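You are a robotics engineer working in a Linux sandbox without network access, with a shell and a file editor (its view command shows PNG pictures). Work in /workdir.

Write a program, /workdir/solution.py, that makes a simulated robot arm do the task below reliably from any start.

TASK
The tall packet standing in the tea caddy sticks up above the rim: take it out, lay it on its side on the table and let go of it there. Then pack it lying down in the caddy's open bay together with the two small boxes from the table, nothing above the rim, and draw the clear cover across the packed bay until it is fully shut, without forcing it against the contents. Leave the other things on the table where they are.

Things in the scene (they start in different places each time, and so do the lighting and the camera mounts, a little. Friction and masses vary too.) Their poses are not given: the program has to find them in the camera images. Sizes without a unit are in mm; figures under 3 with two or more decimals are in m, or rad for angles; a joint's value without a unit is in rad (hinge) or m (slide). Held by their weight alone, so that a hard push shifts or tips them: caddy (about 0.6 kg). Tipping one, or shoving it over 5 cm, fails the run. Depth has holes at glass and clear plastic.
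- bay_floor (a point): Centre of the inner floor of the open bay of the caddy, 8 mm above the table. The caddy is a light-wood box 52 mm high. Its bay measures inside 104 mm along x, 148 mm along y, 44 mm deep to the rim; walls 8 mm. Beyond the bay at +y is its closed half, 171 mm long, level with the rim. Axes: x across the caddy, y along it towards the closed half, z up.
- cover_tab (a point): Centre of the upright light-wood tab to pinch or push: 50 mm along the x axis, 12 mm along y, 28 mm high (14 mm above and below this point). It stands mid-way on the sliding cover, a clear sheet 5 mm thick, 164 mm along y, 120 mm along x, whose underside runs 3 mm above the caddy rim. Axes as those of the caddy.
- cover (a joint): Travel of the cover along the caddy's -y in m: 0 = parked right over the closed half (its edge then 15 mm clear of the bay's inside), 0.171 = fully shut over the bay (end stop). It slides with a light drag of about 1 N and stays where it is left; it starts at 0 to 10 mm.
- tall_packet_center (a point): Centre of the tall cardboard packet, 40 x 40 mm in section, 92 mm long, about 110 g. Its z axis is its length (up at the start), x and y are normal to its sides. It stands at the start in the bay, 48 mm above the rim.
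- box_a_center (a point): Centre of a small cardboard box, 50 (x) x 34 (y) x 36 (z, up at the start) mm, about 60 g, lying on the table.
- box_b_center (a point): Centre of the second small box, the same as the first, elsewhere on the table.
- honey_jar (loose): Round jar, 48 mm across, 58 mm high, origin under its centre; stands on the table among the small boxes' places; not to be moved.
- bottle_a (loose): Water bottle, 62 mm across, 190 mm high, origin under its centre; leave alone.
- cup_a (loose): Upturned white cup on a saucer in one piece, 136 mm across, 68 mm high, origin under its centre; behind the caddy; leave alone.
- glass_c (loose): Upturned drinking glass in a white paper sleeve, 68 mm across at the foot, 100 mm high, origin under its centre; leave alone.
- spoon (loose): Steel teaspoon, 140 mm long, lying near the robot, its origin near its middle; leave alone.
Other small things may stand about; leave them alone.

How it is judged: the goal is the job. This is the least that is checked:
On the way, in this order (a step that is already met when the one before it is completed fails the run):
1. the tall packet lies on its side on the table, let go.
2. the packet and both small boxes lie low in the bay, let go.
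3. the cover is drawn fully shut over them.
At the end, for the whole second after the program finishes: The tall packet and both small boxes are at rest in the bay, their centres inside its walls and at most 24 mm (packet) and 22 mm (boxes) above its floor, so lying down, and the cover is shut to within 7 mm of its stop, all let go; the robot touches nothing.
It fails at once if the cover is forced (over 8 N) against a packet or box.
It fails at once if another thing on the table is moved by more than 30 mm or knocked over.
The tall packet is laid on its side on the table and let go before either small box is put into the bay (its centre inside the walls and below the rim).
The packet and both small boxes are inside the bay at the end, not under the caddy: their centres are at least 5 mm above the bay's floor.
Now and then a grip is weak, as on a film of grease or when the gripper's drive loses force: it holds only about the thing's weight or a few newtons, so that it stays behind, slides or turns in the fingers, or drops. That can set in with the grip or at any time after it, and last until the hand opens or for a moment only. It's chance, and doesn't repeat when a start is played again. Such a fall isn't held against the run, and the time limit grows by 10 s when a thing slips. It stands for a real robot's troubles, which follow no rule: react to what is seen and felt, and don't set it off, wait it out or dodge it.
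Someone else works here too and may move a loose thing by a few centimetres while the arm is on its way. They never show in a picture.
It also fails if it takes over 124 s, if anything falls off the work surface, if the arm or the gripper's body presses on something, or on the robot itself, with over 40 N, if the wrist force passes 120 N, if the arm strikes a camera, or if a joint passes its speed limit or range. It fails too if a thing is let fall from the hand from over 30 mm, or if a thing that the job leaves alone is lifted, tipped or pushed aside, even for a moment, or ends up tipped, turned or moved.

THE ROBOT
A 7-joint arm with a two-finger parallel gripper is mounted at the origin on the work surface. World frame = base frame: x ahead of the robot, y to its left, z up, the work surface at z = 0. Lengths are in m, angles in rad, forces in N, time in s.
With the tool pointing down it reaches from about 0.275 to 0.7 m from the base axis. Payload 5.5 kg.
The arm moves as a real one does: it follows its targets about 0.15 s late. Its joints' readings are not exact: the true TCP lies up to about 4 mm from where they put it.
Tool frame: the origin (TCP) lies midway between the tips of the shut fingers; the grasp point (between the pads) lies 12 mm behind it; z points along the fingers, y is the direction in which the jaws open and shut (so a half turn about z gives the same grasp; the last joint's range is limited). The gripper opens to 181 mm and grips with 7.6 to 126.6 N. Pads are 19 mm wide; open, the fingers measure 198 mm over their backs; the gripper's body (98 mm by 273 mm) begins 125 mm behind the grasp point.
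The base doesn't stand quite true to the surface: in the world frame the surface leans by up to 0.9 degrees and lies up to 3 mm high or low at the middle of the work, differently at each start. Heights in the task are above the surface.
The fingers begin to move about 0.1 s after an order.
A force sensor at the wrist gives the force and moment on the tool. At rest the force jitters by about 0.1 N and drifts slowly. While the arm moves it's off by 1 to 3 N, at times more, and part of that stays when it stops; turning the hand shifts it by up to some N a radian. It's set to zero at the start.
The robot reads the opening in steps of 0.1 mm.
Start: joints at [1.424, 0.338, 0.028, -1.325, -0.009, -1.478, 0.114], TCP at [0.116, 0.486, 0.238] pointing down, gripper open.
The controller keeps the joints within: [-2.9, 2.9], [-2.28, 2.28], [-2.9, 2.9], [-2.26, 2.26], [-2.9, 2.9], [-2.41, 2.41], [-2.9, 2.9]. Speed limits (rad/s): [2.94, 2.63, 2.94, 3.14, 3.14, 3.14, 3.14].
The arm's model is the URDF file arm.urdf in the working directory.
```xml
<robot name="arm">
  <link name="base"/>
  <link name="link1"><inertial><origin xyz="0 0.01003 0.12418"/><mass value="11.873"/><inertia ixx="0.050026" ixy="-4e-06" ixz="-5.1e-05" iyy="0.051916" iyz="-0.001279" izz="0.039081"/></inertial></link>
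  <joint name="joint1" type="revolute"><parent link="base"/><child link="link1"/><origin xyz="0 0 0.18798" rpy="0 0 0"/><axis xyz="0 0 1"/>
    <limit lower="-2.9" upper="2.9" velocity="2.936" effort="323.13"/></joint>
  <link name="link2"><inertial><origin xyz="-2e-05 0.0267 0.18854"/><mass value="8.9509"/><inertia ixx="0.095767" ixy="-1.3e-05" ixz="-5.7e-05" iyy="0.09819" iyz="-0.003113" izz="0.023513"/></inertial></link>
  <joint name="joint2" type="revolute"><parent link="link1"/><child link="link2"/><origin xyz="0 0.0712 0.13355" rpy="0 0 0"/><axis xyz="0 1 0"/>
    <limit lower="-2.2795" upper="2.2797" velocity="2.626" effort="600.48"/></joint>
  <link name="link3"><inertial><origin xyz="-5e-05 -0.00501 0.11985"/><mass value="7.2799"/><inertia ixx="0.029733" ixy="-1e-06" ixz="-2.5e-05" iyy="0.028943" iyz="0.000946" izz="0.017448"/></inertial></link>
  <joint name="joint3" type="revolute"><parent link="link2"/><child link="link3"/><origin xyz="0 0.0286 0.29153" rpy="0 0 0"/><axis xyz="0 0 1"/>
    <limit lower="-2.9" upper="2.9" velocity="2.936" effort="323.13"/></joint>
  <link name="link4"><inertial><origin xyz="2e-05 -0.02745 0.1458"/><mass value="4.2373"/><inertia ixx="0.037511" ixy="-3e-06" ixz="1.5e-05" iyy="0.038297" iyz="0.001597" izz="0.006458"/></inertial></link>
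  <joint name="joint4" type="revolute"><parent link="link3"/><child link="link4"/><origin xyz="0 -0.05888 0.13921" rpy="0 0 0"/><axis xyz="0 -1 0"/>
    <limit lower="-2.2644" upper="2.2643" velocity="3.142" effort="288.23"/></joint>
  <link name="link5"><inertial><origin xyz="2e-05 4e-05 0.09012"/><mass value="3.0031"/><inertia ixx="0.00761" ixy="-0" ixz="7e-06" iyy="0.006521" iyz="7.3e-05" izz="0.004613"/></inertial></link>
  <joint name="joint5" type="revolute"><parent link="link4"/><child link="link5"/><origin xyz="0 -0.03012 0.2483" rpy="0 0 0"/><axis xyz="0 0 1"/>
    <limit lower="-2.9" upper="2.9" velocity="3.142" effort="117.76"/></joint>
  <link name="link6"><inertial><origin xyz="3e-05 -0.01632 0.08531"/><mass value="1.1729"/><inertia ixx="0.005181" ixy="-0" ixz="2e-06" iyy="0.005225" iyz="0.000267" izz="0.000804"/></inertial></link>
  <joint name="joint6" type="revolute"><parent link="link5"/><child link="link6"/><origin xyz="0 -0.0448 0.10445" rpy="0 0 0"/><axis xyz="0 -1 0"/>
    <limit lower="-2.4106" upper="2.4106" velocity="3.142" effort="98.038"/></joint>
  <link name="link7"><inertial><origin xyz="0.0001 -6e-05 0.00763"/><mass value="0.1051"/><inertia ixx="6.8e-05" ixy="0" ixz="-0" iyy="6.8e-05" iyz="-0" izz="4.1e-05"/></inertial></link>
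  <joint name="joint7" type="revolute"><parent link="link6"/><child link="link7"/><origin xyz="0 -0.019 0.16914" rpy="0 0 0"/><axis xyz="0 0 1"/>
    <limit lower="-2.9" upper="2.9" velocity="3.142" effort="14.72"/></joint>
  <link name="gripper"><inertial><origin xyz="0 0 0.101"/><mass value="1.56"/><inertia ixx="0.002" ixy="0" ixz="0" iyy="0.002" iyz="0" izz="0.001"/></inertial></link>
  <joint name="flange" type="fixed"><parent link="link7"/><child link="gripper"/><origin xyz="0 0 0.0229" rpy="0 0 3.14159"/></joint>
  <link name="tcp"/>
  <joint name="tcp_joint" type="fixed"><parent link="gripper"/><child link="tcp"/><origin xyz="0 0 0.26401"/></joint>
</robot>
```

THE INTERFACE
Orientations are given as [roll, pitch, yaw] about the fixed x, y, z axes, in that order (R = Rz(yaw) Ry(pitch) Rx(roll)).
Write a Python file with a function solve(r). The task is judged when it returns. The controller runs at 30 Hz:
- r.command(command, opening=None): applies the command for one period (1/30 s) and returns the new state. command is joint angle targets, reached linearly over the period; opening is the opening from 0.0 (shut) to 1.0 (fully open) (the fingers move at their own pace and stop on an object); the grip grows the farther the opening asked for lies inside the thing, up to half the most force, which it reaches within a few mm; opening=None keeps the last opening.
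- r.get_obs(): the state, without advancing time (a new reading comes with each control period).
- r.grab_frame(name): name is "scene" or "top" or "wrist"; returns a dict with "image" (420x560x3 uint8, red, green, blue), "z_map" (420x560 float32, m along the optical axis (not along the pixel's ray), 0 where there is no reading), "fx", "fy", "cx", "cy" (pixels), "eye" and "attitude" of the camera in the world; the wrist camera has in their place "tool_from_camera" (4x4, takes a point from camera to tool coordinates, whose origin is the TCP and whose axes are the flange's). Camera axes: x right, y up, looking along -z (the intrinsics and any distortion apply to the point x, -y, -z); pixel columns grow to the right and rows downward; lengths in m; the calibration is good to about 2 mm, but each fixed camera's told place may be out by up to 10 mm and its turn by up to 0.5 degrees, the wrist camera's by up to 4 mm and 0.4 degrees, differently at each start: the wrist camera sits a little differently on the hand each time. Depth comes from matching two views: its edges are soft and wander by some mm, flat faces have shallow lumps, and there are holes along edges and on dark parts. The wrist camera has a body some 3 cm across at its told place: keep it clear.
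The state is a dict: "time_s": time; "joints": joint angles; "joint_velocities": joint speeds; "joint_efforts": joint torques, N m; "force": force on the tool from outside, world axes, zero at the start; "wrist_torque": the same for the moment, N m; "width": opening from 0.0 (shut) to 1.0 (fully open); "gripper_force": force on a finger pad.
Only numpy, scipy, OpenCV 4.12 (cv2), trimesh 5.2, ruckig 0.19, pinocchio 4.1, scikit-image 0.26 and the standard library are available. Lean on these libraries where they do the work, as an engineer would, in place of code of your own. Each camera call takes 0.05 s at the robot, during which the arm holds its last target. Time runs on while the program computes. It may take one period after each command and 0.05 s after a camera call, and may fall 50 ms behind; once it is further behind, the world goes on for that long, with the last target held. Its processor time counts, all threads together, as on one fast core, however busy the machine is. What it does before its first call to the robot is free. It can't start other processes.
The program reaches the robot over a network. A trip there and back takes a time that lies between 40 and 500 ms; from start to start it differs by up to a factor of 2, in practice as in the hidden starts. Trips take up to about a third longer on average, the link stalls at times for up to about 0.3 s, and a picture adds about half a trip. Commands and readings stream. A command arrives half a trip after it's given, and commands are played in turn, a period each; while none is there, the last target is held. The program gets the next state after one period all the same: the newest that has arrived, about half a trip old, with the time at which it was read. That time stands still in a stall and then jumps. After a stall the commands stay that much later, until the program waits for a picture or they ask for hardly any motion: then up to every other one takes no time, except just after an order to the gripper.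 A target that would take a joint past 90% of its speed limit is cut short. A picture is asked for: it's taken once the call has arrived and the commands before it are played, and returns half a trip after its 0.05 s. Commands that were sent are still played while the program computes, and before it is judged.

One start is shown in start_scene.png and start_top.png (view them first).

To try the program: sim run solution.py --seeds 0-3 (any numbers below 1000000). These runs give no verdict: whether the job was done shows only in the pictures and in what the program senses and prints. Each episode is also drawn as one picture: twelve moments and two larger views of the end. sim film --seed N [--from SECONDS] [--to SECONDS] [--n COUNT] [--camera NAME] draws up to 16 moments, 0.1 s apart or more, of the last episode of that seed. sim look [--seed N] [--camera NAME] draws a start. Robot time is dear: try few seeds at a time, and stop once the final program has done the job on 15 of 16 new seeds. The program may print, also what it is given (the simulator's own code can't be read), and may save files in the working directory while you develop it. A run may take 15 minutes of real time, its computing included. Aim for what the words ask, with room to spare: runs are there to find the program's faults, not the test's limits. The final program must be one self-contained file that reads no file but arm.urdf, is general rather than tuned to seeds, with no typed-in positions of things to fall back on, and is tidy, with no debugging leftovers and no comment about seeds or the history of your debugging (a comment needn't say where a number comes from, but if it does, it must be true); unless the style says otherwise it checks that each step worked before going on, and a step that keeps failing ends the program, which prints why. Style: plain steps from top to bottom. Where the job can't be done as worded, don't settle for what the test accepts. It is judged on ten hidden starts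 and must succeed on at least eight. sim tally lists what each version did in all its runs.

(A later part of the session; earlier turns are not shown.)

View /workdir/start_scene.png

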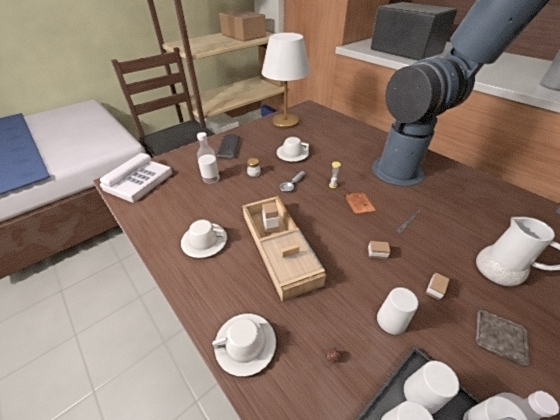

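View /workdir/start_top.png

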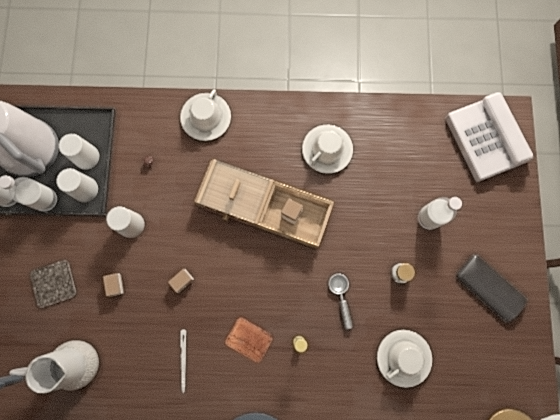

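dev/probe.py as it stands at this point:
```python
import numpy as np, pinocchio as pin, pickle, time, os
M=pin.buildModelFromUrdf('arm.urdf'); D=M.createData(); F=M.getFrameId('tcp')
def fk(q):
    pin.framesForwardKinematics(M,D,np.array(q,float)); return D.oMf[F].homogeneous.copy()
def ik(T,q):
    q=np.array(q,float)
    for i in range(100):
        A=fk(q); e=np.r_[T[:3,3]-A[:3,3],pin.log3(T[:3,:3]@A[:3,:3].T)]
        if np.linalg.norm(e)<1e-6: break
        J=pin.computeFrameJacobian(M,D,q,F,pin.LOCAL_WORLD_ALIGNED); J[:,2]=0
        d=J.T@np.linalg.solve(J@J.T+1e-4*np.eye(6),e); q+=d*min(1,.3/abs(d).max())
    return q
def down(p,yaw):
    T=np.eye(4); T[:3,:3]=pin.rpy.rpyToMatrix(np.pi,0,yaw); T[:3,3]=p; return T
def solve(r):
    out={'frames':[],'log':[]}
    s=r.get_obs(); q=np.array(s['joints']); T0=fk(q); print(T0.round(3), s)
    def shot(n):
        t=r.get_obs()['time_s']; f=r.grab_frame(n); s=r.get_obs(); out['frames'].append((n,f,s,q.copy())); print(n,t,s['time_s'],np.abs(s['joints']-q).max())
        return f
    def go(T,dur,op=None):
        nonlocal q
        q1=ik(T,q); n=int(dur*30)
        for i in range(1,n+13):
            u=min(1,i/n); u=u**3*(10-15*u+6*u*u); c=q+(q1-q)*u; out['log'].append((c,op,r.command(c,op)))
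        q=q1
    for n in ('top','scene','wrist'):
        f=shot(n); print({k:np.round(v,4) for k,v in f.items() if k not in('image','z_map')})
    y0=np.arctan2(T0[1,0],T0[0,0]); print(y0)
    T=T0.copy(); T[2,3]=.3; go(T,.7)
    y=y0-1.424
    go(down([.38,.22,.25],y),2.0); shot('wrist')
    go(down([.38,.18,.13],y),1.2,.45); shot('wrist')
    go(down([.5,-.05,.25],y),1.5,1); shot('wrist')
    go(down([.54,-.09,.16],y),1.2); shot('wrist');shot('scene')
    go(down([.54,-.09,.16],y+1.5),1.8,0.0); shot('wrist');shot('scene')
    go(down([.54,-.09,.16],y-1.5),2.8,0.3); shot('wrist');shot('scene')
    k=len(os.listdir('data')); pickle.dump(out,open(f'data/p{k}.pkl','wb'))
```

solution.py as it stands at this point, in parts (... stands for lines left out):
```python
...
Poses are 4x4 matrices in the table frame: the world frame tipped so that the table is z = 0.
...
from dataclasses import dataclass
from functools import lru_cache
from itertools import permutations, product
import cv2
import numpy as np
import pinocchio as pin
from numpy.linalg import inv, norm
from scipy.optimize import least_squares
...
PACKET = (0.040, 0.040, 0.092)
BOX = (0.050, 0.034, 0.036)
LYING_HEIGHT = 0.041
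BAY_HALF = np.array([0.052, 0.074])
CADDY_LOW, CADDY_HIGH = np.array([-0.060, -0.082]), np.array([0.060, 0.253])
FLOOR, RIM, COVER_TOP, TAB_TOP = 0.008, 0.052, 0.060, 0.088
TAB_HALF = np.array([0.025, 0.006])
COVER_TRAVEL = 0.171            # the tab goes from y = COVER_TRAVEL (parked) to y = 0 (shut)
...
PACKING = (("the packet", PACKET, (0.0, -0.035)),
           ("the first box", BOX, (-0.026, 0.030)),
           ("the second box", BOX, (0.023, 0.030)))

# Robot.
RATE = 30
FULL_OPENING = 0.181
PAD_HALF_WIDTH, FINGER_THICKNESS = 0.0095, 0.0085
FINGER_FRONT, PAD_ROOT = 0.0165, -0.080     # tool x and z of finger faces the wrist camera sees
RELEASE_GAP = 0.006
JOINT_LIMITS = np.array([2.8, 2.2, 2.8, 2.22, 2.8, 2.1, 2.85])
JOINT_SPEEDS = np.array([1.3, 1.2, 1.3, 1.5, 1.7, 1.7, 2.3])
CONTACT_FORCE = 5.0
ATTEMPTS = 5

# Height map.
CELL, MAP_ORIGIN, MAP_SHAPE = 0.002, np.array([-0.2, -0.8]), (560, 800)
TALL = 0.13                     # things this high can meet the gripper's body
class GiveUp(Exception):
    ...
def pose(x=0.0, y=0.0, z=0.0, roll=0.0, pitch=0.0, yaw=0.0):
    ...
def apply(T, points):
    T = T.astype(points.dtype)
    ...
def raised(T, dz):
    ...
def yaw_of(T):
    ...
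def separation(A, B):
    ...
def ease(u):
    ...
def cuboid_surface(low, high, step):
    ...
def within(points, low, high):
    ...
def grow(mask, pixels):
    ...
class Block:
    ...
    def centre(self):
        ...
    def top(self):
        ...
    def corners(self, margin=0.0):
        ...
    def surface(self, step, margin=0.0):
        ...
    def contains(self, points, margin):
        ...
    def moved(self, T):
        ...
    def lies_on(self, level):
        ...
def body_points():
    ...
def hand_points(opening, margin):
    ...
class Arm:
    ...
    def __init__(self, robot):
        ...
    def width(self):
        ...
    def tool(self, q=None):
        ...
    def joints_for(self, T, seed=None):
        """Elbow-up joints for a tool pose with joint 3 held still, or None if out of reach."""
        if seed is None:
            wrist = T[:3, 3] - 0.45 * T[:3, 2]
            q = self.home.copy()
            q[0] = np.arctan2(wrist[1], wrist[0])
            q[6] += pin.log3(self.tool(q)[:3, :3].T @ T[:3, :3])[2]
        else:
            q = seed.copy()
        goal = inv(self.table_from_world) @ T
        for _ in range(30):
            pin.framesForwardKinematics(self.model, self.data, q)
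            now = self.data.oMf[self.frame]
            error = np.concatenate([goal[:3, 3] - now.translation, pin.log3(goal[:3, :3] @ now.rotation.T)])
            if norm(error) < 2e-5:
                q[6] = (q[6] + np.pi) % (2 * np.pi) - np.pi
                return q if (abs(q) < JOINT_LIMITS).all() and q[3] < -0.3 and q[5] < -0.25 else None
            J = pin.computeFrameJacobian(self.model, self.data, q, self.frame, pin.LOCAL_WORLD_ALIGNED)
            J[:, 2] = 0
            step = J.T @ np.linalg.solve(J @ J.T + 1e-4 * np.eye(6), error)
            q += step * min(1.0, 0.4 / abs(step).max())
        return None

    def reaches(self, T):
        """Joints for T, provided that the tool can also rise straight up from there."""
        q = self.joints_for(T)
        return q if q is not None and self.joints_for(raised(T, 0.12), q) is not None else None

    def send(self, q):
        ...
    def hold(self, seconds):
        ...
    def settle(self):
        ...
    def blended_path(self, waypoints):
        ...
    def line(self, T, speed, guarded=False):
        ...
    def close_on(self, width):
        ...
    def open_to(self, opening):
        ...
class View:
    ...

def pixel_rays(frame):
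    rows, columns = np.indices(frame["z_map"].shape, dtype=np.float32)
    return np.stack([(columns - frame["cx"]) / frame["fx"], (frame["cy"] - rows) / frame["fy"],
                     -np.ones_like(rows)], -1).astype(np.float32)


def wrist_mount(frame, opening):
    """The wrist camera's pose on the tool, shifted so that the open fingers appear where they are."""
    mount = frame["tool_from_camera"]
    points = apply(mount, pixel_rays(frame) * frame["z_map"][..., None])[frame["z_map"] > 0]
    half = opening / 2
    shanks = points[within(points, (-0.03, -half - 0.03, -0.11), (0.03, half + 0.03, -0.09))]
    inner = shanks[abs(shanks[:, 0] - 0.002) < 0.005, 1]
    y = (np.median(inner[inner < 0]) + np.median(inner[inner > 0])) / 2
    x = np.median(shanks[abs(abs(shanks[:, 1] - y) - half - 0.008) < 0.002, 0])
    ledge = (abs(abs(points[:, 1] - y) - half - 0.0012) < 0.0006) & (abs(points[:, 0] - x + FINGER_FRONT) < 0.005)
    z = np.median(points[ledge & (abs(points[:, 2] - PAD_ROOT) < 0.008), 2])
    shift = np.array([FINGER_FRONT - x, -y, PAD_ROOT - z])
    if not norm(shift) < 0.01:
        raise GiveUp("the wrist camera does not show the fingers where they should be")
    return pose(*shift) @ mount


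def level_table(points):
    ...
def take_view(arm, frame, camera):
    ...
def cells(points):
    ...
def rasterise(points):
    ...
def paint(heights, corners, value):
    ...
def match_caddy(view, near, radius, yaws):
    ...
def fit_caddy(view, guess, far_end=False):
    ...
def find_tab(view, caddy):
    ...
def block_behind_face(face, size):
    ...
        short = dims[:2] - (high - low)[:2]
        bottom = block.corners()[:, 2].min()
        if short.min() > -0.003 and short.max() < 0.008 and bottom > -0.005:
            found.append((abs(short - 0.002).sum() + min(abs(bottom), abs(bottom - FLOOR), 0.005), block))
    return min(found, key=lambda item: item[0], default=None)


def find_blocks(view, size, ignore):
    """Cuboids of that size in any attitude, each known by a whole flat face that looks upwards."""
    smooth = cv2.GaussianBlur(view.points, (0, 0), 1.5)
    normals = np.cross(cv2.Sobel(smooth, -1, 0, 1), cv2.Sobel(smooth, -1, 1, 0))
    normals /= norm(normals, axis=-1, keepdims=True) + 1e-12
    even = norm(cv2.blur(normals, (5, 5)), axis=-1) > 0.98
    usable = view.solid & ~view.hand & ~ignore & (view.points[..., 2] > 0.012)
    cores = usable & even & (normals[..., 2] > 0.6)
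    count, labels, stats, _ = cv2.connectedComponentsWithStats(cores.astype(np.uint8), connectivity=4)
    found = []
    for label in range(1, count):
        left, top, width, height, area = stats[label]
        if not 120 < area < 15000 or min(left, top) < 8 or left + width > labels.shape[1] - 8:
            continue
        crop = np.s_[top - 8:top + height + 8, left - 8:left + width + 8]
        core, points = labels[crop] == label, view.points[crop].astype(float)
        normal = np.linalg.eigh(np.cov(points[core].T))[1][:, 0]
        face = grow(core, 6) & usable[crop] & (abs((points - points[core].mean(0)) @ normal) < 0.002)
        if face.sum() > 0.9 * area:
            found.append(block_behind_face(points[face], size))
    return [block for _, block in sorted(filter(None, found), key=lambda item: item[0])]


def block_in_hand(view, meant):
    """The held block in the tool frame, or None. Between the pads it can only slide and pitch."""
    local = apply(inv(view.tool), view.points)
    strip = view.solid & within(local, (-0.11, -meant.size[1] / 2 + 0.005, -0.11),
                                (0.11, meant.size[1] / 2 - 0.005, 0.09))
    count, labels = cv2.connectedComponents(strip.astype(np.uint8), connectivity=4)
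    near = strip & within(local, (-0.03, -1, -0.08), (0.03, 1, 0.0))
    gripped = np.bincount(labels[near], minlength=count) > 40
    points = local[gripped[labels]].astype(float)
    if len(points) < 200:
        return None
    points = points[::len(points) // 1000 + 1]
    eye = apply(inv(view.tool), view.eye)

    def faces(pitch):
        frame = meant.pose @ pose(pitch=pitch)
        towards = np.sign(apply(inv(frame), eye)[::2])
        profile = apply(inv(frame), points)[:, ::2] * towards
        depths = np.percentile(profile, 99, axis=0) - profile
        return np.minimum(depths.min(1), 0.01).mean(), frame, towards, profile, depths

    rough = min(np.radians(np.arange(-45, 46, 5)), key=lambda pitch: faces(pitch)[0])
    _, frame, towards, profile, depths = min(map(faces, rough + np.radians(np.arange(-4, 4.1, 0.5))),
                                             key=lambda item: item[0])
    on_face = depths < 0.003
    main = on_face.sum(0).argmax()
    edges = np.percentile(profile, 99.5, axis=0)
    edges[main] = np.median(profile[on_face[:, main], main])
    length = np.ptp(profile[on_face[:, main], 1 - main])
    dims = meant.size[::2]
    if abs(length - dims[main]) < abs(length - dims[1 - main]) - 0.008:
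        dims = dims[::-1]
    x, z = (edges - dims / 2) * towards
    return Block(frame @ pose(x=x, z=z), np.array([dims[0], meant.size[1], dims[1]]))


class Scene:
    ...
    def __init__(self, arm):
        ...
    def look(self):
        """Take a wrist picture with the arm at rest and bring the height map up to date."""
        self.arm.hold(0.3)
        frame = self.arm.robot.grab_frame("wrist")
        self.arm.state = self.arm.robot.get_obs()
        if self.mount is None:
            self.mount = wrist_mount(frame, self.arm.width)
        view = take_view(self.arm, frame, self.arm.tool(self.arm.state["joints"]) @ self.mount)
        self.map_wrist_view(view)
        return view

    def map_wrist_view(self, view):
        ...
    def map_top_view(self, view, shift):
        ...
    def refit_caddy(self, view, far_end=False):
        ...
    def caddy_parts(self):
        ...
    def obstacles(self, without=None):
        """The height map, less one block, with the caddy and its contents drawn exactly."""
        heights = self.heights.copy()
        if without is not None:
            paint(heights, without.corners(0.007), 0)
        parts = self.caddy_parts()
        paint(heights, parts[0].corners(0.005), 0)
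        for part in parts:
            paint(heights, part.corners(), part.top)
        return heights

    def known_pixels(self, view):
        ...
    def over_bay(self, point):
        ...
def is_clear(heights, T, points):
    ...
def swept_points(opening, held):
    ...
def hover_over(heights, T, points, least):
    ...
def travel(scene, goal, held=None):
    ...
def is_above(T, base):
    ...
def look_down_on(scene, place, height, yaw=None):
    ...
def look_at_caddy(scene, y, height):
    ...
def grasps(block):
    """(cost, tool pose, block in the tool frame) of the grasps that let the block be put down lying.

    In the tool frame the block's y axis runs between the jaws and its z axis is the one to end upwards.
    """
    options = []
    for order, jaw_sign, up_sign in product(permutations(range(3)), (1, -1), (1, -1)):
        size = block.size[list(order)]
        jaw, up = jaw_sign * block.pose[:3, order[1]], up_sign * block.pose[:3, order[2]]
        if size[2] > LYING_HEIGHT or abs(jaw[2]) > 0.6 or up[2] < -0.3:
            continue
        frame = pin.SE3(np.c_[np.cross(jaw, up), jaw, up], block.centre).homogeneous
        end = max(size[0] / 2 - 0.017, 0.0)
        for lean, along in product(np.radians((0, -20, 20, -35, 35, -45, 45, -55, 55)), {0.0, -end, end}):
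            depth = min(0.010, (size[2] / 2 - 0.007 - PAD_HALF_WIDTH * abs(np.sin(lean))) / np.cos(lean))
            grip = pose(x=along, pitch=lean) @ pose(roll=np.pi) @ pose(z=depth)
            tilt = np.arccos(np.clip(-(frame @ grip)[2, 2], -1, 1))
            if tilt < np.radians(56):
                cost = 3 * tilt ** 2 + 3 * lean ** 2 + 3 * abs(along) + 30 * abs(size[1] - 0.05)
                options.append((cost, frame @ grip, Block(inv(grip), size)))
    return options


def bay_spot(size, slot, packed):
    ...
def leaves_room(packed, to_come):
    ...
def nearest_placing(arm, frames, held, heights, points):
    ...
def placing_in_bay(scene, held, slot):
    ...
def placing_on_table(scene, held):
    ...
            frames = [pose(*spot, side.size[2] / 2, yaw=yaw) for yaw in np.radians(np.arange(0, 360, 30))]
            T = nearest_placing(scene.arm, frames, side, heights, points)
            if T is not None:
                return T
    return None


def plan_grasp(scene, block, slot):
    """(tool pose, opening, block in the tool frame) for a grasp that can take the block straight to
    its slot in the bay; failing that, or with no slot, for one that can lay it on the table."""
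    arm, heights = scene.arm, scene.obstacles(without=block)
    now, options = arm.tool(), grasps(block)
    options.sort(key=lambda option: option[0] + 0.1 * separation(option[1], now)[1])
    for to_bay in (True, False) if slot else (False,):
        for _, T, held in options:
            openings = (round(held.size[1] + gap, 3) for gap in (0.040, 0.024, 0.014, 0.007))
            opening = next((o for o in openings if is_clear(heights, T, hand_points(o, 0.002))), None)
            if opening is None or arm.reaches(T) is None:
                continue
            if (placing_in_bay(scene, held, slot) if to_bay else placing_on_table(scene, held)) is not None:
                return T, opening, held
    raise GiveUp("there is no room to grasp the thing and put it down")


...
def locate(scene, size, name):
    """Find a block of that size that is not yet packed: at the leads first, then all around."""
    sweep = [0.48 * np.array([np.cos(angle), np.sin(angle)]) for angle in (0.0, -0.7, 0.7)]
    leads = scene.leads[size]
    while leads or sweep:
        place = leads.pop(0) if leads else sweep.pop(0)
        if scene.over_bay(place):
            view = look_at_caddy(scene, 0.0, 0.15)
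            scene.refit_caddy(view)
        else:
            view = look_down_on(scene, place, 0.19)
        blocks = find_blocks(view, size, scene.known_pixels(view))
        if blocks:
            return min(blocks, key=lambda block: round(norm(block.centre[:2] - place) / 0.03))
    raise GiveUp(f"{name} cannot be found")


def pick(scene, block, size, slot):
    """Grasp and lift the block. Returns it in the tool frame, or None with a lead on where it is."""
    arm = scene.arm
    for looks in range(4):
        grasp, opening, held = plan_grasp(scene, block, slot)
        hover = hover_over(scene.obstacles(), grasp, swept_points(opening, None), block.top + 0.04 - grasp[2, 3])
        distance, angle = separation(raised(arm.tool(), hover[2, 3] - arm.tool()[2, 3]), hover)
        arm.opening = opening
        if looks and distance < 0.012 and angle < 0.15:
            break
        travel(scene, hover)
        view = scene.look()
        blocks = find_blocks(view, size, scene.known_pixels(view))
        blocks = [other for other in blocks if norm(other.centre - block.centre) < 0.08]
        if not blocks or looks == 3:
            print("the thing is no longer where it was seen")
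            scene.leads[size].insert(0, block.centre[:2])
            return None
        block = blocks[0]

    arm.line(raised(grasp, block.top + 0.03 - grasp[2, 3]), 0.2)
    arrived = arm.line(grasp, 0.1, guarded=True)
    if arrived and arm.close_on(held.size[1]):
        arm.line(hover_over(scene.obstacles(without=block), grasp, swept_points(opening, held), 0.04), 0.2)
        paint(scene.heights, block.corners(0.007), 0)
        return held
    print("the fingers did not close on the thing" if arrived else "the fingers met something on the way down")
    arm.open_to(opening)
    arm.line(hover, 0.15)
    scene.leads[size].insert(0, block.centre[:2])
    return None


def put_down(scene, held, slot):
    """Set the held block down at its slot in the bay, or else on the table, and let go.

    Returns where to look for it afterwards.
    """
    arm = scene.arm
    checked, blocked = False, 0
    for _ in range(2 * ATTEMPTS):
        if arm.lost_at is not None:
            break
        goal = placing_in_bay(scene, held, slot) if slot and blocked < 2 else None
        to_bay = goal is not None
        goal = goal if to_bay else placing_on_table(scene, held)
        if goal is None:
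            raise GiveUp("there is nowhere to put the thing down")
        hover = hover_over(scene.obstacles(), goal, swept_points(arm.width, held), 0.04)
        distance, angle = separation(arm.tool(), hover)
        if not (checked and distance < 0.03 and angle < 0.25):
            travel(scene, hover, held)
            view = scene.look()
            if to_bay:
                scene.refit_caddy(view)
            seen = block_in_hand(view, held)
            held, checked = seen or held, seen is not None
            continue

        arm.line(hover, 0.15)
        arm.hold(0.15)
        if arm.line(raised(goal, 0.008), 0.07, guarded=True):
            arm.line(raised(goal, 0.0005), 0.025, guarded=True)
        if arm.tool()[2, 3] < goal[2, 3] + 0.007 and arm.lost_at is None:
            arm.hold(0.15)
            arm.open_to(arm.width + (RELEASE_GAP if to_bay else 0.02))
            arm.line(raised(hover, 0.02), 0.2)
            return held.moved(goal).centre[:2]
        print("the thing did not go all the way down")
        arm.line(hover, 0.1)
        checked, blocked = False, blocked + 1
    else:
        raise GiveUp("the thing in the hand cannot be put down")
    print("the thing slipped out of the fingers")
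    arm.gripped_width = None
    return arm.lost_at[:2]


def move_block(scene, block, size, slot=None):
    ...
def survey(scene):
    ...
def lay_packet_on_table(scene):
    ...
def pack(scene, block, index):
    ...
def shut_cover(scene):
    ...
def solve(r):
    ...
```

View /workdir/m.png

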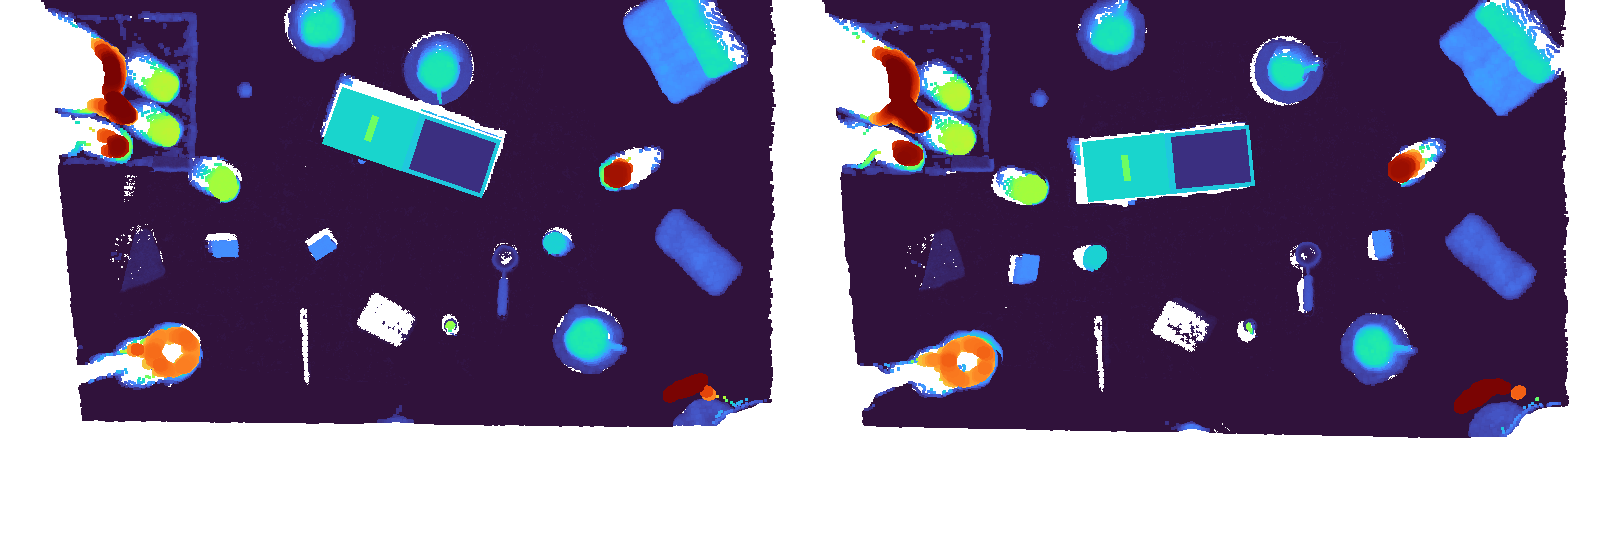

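```bash
cd /workdir; python - <<'E'
s=open('solution.py').read()
s=s.replace('''        heights = self.heights.copy()
        if without is not None:
            paint(heights, without.corners(0.007), 0)
        parts = self.caddy_parts()
        paint(heights, parts[0].corners(0.005), 0)
        for part in parts:
            paint(heights, part.corners(), part.top)
        return heights
''','''        measured = self.heights.copy()
        if without is not None:
            paint(measured, without.corners(0.007), 0)
        parts = self.caddy_parts()
        drawn, trusted = np.zeros_like(measured), np.ones_like(measured)
        for part in parts:
            paint(drawn, part.corners(), part.top)
        paint(trusted, parts[0].corners(0.005), 0)
        paint(trusted, parts[1].corners(-0.005), 1)
        return np.maximum(drawn, measured * ((trusted > 0) | (measured > COVER_TOP + 0.005)))
''')
s=s.replace("(11, 11)","(13, 13)")
s=s.replace("end = max(size[0] / 2 - 0.017, 0.0)","end = max(size[0] / 2 - 0.022, 0.0)")
s=s.replace('''                cost = 3 * tilt ** 2 + 3 * lean ** 2 + 3 * abs(along) + 30 * abs(size[1] - 0.05)
''','''                off_centre = 3 * abs(along) - 8 * along * frame[2, 0]       # but a high hold is roomier
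                cost = 3 * tilt ** 2 + 3 * lean ** 2 + off_centre + 30 * abs(size[1] - 0.05)
''')
open('solution.py','w').write(s)
E
cat > dev/wrap.py <<'E'
import sys,os,pickle,traceback,builtins,numpy as np,time
sys.path.insert(0,'/workdir'); import solution as S
np.set_printoptions(precision=4,suppress=True,linewidth=150)
INJECT=None
class Proxy:
    def __init__(s,r): s.r=r; s.frames=[]; s.log=[]; s.hook=None
    def get_obs(s): return s.r.get_obs()
    def command(s,q,o=None):
        if s.hook: q,o=s.hook(q,o)
        st=s.r.command(q,o); s.log.append((q.copy(),o,st)); return st
    def grab_frame(s,n):
        f=s.r.grab_frame(n); s.frames.append((n,f,s.r.get_obs(),None)); return f
def solve(r):
    p=Proxy(r); box={}
    def pr(*a): builtins.print('%6.1f'%r.get_obs()['time_s'],*a)
    S.print=pr
    def spy(name,show,owner=S):
        f=getattr(owner,name)
        def g(*a,**k):
            o=f(*a,**k); m=show(o,*a,**k)
            if m: pr('  ',name,m)
            return o
        setattr(owner,name,g)
    def B(b):
        sc=box['sc']; c=b.moved(np.linalg.inv(sc.caddy))
        return f"{(b.centre*1e3).round(1)} cad{(c.centre[:2]*1e3).round(1)} yaw{np.degrees(S.yaw_of(c.pose)):.0f} sz{(b.size*1e3).round()} nz{b.pose[2,2]:.2f}"
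    spy('__init__',lambda o,sc,a: box.update(sc=sc),S.Scene)
    spy('find_blocks',lambda o,*a:f'f{len(p.frames)-1} '+' | '.join(map(B,o)))
    spy('fit_caddy',lambda o,*a,**k:'none' if o is None else f'{(o[:2,3]*1e3).round(1)} {np.degrees(S.yaw_of(o)):.1f}')
    spy('block_in_hand',lambda o,v,m:f'f{len(p.frames)-1} '+('none' if o is None else f'd{((o.centre-m.centre)*1e3).round(1)} ang {np.degrees(S.separation(o.pose,m.pose)[1]):.1f} {o.size}'))
    spy('close_on',lambda o,a,w:f'{o} {a.width*1e3:.1f} F{a.state["gripper_force"]:.0f}',S.Arm)
    spy('line',lambda o,a,T,*x,**k:None if o else f'CONTACT short {(a.tool()[:3,3]-T[:3,3])*1e3}',S.Arm)
    spy('wrist_mount',lambda o,f,w:f'{(o-f["tool_from_camera"])[:3,3]*1e3}')
    spy('plan_grasp',lambda o,*a:f'{o[0][:3,2].round(2)} open {o[1]} {o[2].size}')
    if INJECT: INJECT(p,box,pr,S)
    try: S.solve(p)
    except Exception: traceback.print_exc(file=sys.stdout)
    k=len(os.listdir('data')); pr('saved',k); pickle.dump({'frames':p.frames,'log':p.log},open(f'data/p{k}.pkl','wb'))
E
sim run dev/wrap.py --seeds 0
```

```text
seed 0: ran (6.12 s, 0.41 s of it while the program computed)
  peaks (forces smoothed over 0.04 s; joint_speed as a share of its limit): {'wrist_N': 2.49, 'joint_speed': 0.44}
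  printed:
       3.3    wrist_mount [ 3.4268 -0.5161  0.5846]
       3.4    fit_caddy [ 606.8 -103.5] -19.4
       4.7    fit_caddy [ 606.8 -103.9] -19.3
       4.7    find_blocks f2 [627.1 -85.7  53.9] cad[13.1 24. ] yaw20 sz[40. 40. 92.] nz1.00
       4.7    plan_grasp [ 0.71  0.01 -0.71] open 0.08 [0.092 0.04  0.04 ]
       4.7 stopped: a place that the job needs is out of reach
       4.7 saved 2
seed 0 drawn, picture: /workdir/pics/film_3_0.png
1 run
```

```bash
cd /workdir; python - <<'E'
s=open('solution.py').read()
s=s.replace('''        """Joints for T, provided that the tool can also rise straight up from there."""
        q = self.joints_for(T)
        return q if q is not None and self.joints_for(raised(T, 0.12), q) is not None else None
''','''        """Joints for T, provided that they have room to spare there and straight above."""
        for rise in (0.14, 0.0):
            q = self.joints_for(raised(T, rise))
            if q is None or (abs(q) > JOINT_LIMITS - JOINT_SPARE).any() or max(q[3], q[5]) > -0.6:
                return None
        return q
''')
s=s.replace("JOINT_LIMITS = np.array([2.8, 2.2, 2.8, 2.22, 2.8, 2.1, 2.85])","JOINT_LIMITS = np.array([2.8, 2.2, 2.8, 2.24, 2.8, 2.15, 2.85])\nJOINT_SPARE = np.array([0.1, 0.1, 0.1, 0.02, 0.1, 0.05, 0.15])")
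s=s.replace("return q if (abs(q) < JOINT_LIMITS).all() and q[3] < -0.3 and q[5] < -0.25 else None","return q if (abs(q) < JOINT_LIMITS).all() and max(q[3], q[5]) < -0.2 else None")
open('solution.py','w').write(s)
E
cat > dev/reach.py <<'E'
import pickle,sys,numpy as np
sys.path.insert(0,'.'); import solution as S
class R:
    def get_obs(s): return pickle.load(open('data/p0.pkl','rb'))['frames'][0][2]
a=S.Arm(R())
for rr,z in ((.52,.076),(.58,.076),(.64,.076),(.68,.076),(.38,.014),(.46,.014),(.55,.014)):
  for lean in (35,45,55,-45):
    print(rr,lean,''.join('#' if a.reaches(S.pose(rr,0,z,yaw=np.radians(y),pitch=0)@S.pose(yaw=np.pi*(lean<0),pitch=np.radians(lean))@S.pose(roll=np.pi)) is not None else '.' for y in range(-180,180,5)))
for z in (.01,.1,.2,.3): print(z,[round(rr,2) for rr in np.arange(.25,.8,.02) if a.joints_for(S.pose(rr,0,z,roll=np.pi)) is not None][::-1][:1],''.join('#' if a.reaches(S.pose(rr,0,z,roll=np.pi)) is not None else '.' for rr in np.arange(.25,.8,.02)))
E
python dev/reach.py; sim run dev/wrap.py --seeds 0
```

```text
0.52 35 .......##################......................################.........
0.52 45 ......#################..........................#############..........
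0.52 55 .......###############.............................###########..........
0.52 -45 ......#################..........................#############..........
0.58 35 .......##############..............................##############.......
0.58 45 ......##############................................############........
0.58 55 ......##############................................###########.........
0.58 -45 ......##############................................############........
0.64 35 .......###########...................................############.......
0.64 45 ......############....................................############......
0.64 55 ....##############....................................###########.......
0.64 -45 ......############....................................############......
0.68 35 .......##########......................................##########.......
0.68 45 ......###########......................................###########......
0.68 55 .....############......................................###########......
0.68 -45 ......###########......................................###########......
0.38 35 ...........###############################################..............
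0.38 45 ...........######################......####################.............
0.38 55 ..........#################..................###############............
0.38 -45 ...........################.............................................
0.46 35 ........#########################......#####################............
0.46 45 .........##################..................###############............
0.46 55 ........################........................#############...........
0.46 -45 .........##################......................########...............
0.55 35 ........################........................###############.........
0.55 45 ......################...........................##############.........
0.55 55 .......##############..............................############.........
0.55 -45 ......################...........................#############..........
0.01 [np.float64(0.75)] .....##################.....
0.1 [np.float64(0.73)] ..###################.......
0.2 [np.float64(0.69)] #################...........
0.3 [np.float64(0.63)] ############................
seed 0: ran (11.68 s, 0.54 s of it while the program computed)
  peaks (forces smoothed over 0.04 s; joint_speed as a share of its limit): {'wrist_N': 3.32, 'joint_speed': 0.71}
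  printed:
       3.3    wrist_mount [ 3.4464 -0.6766  0.5674]
       3.4    fit_caddy [ 606.5 -103.5] -19.2
       4.7    fit_caddy [ 607.  -103.7] -19.3
       4.7    find_blocks f2 [627.  -85.7  53.9] cad[12.9 23.6] yaw108 sz[40. 40. 92.] nz1.00
       4.7    plan_grasp [-0.01 -0.71 -0.71] open 0.08 [0.092 0.04  0.04 ]
       7.4    find_blocks f3 [626.7 -84.3  54. ] cad[12.2 24.9] yaw109 sz[40. 40. 92.] nz1.00
       7.4    plan_grasp [-0.   -0.71 -0.71] open 0.08 [0.092 0.04  0.04 ]
       9.4    close_on True 39.5 F63
      10.1 stopped: there is no clear way to the next place
      10.1 saved 3
seed 0 drawn, picture: /workdir/pics/film_4_0.png
1 run
```

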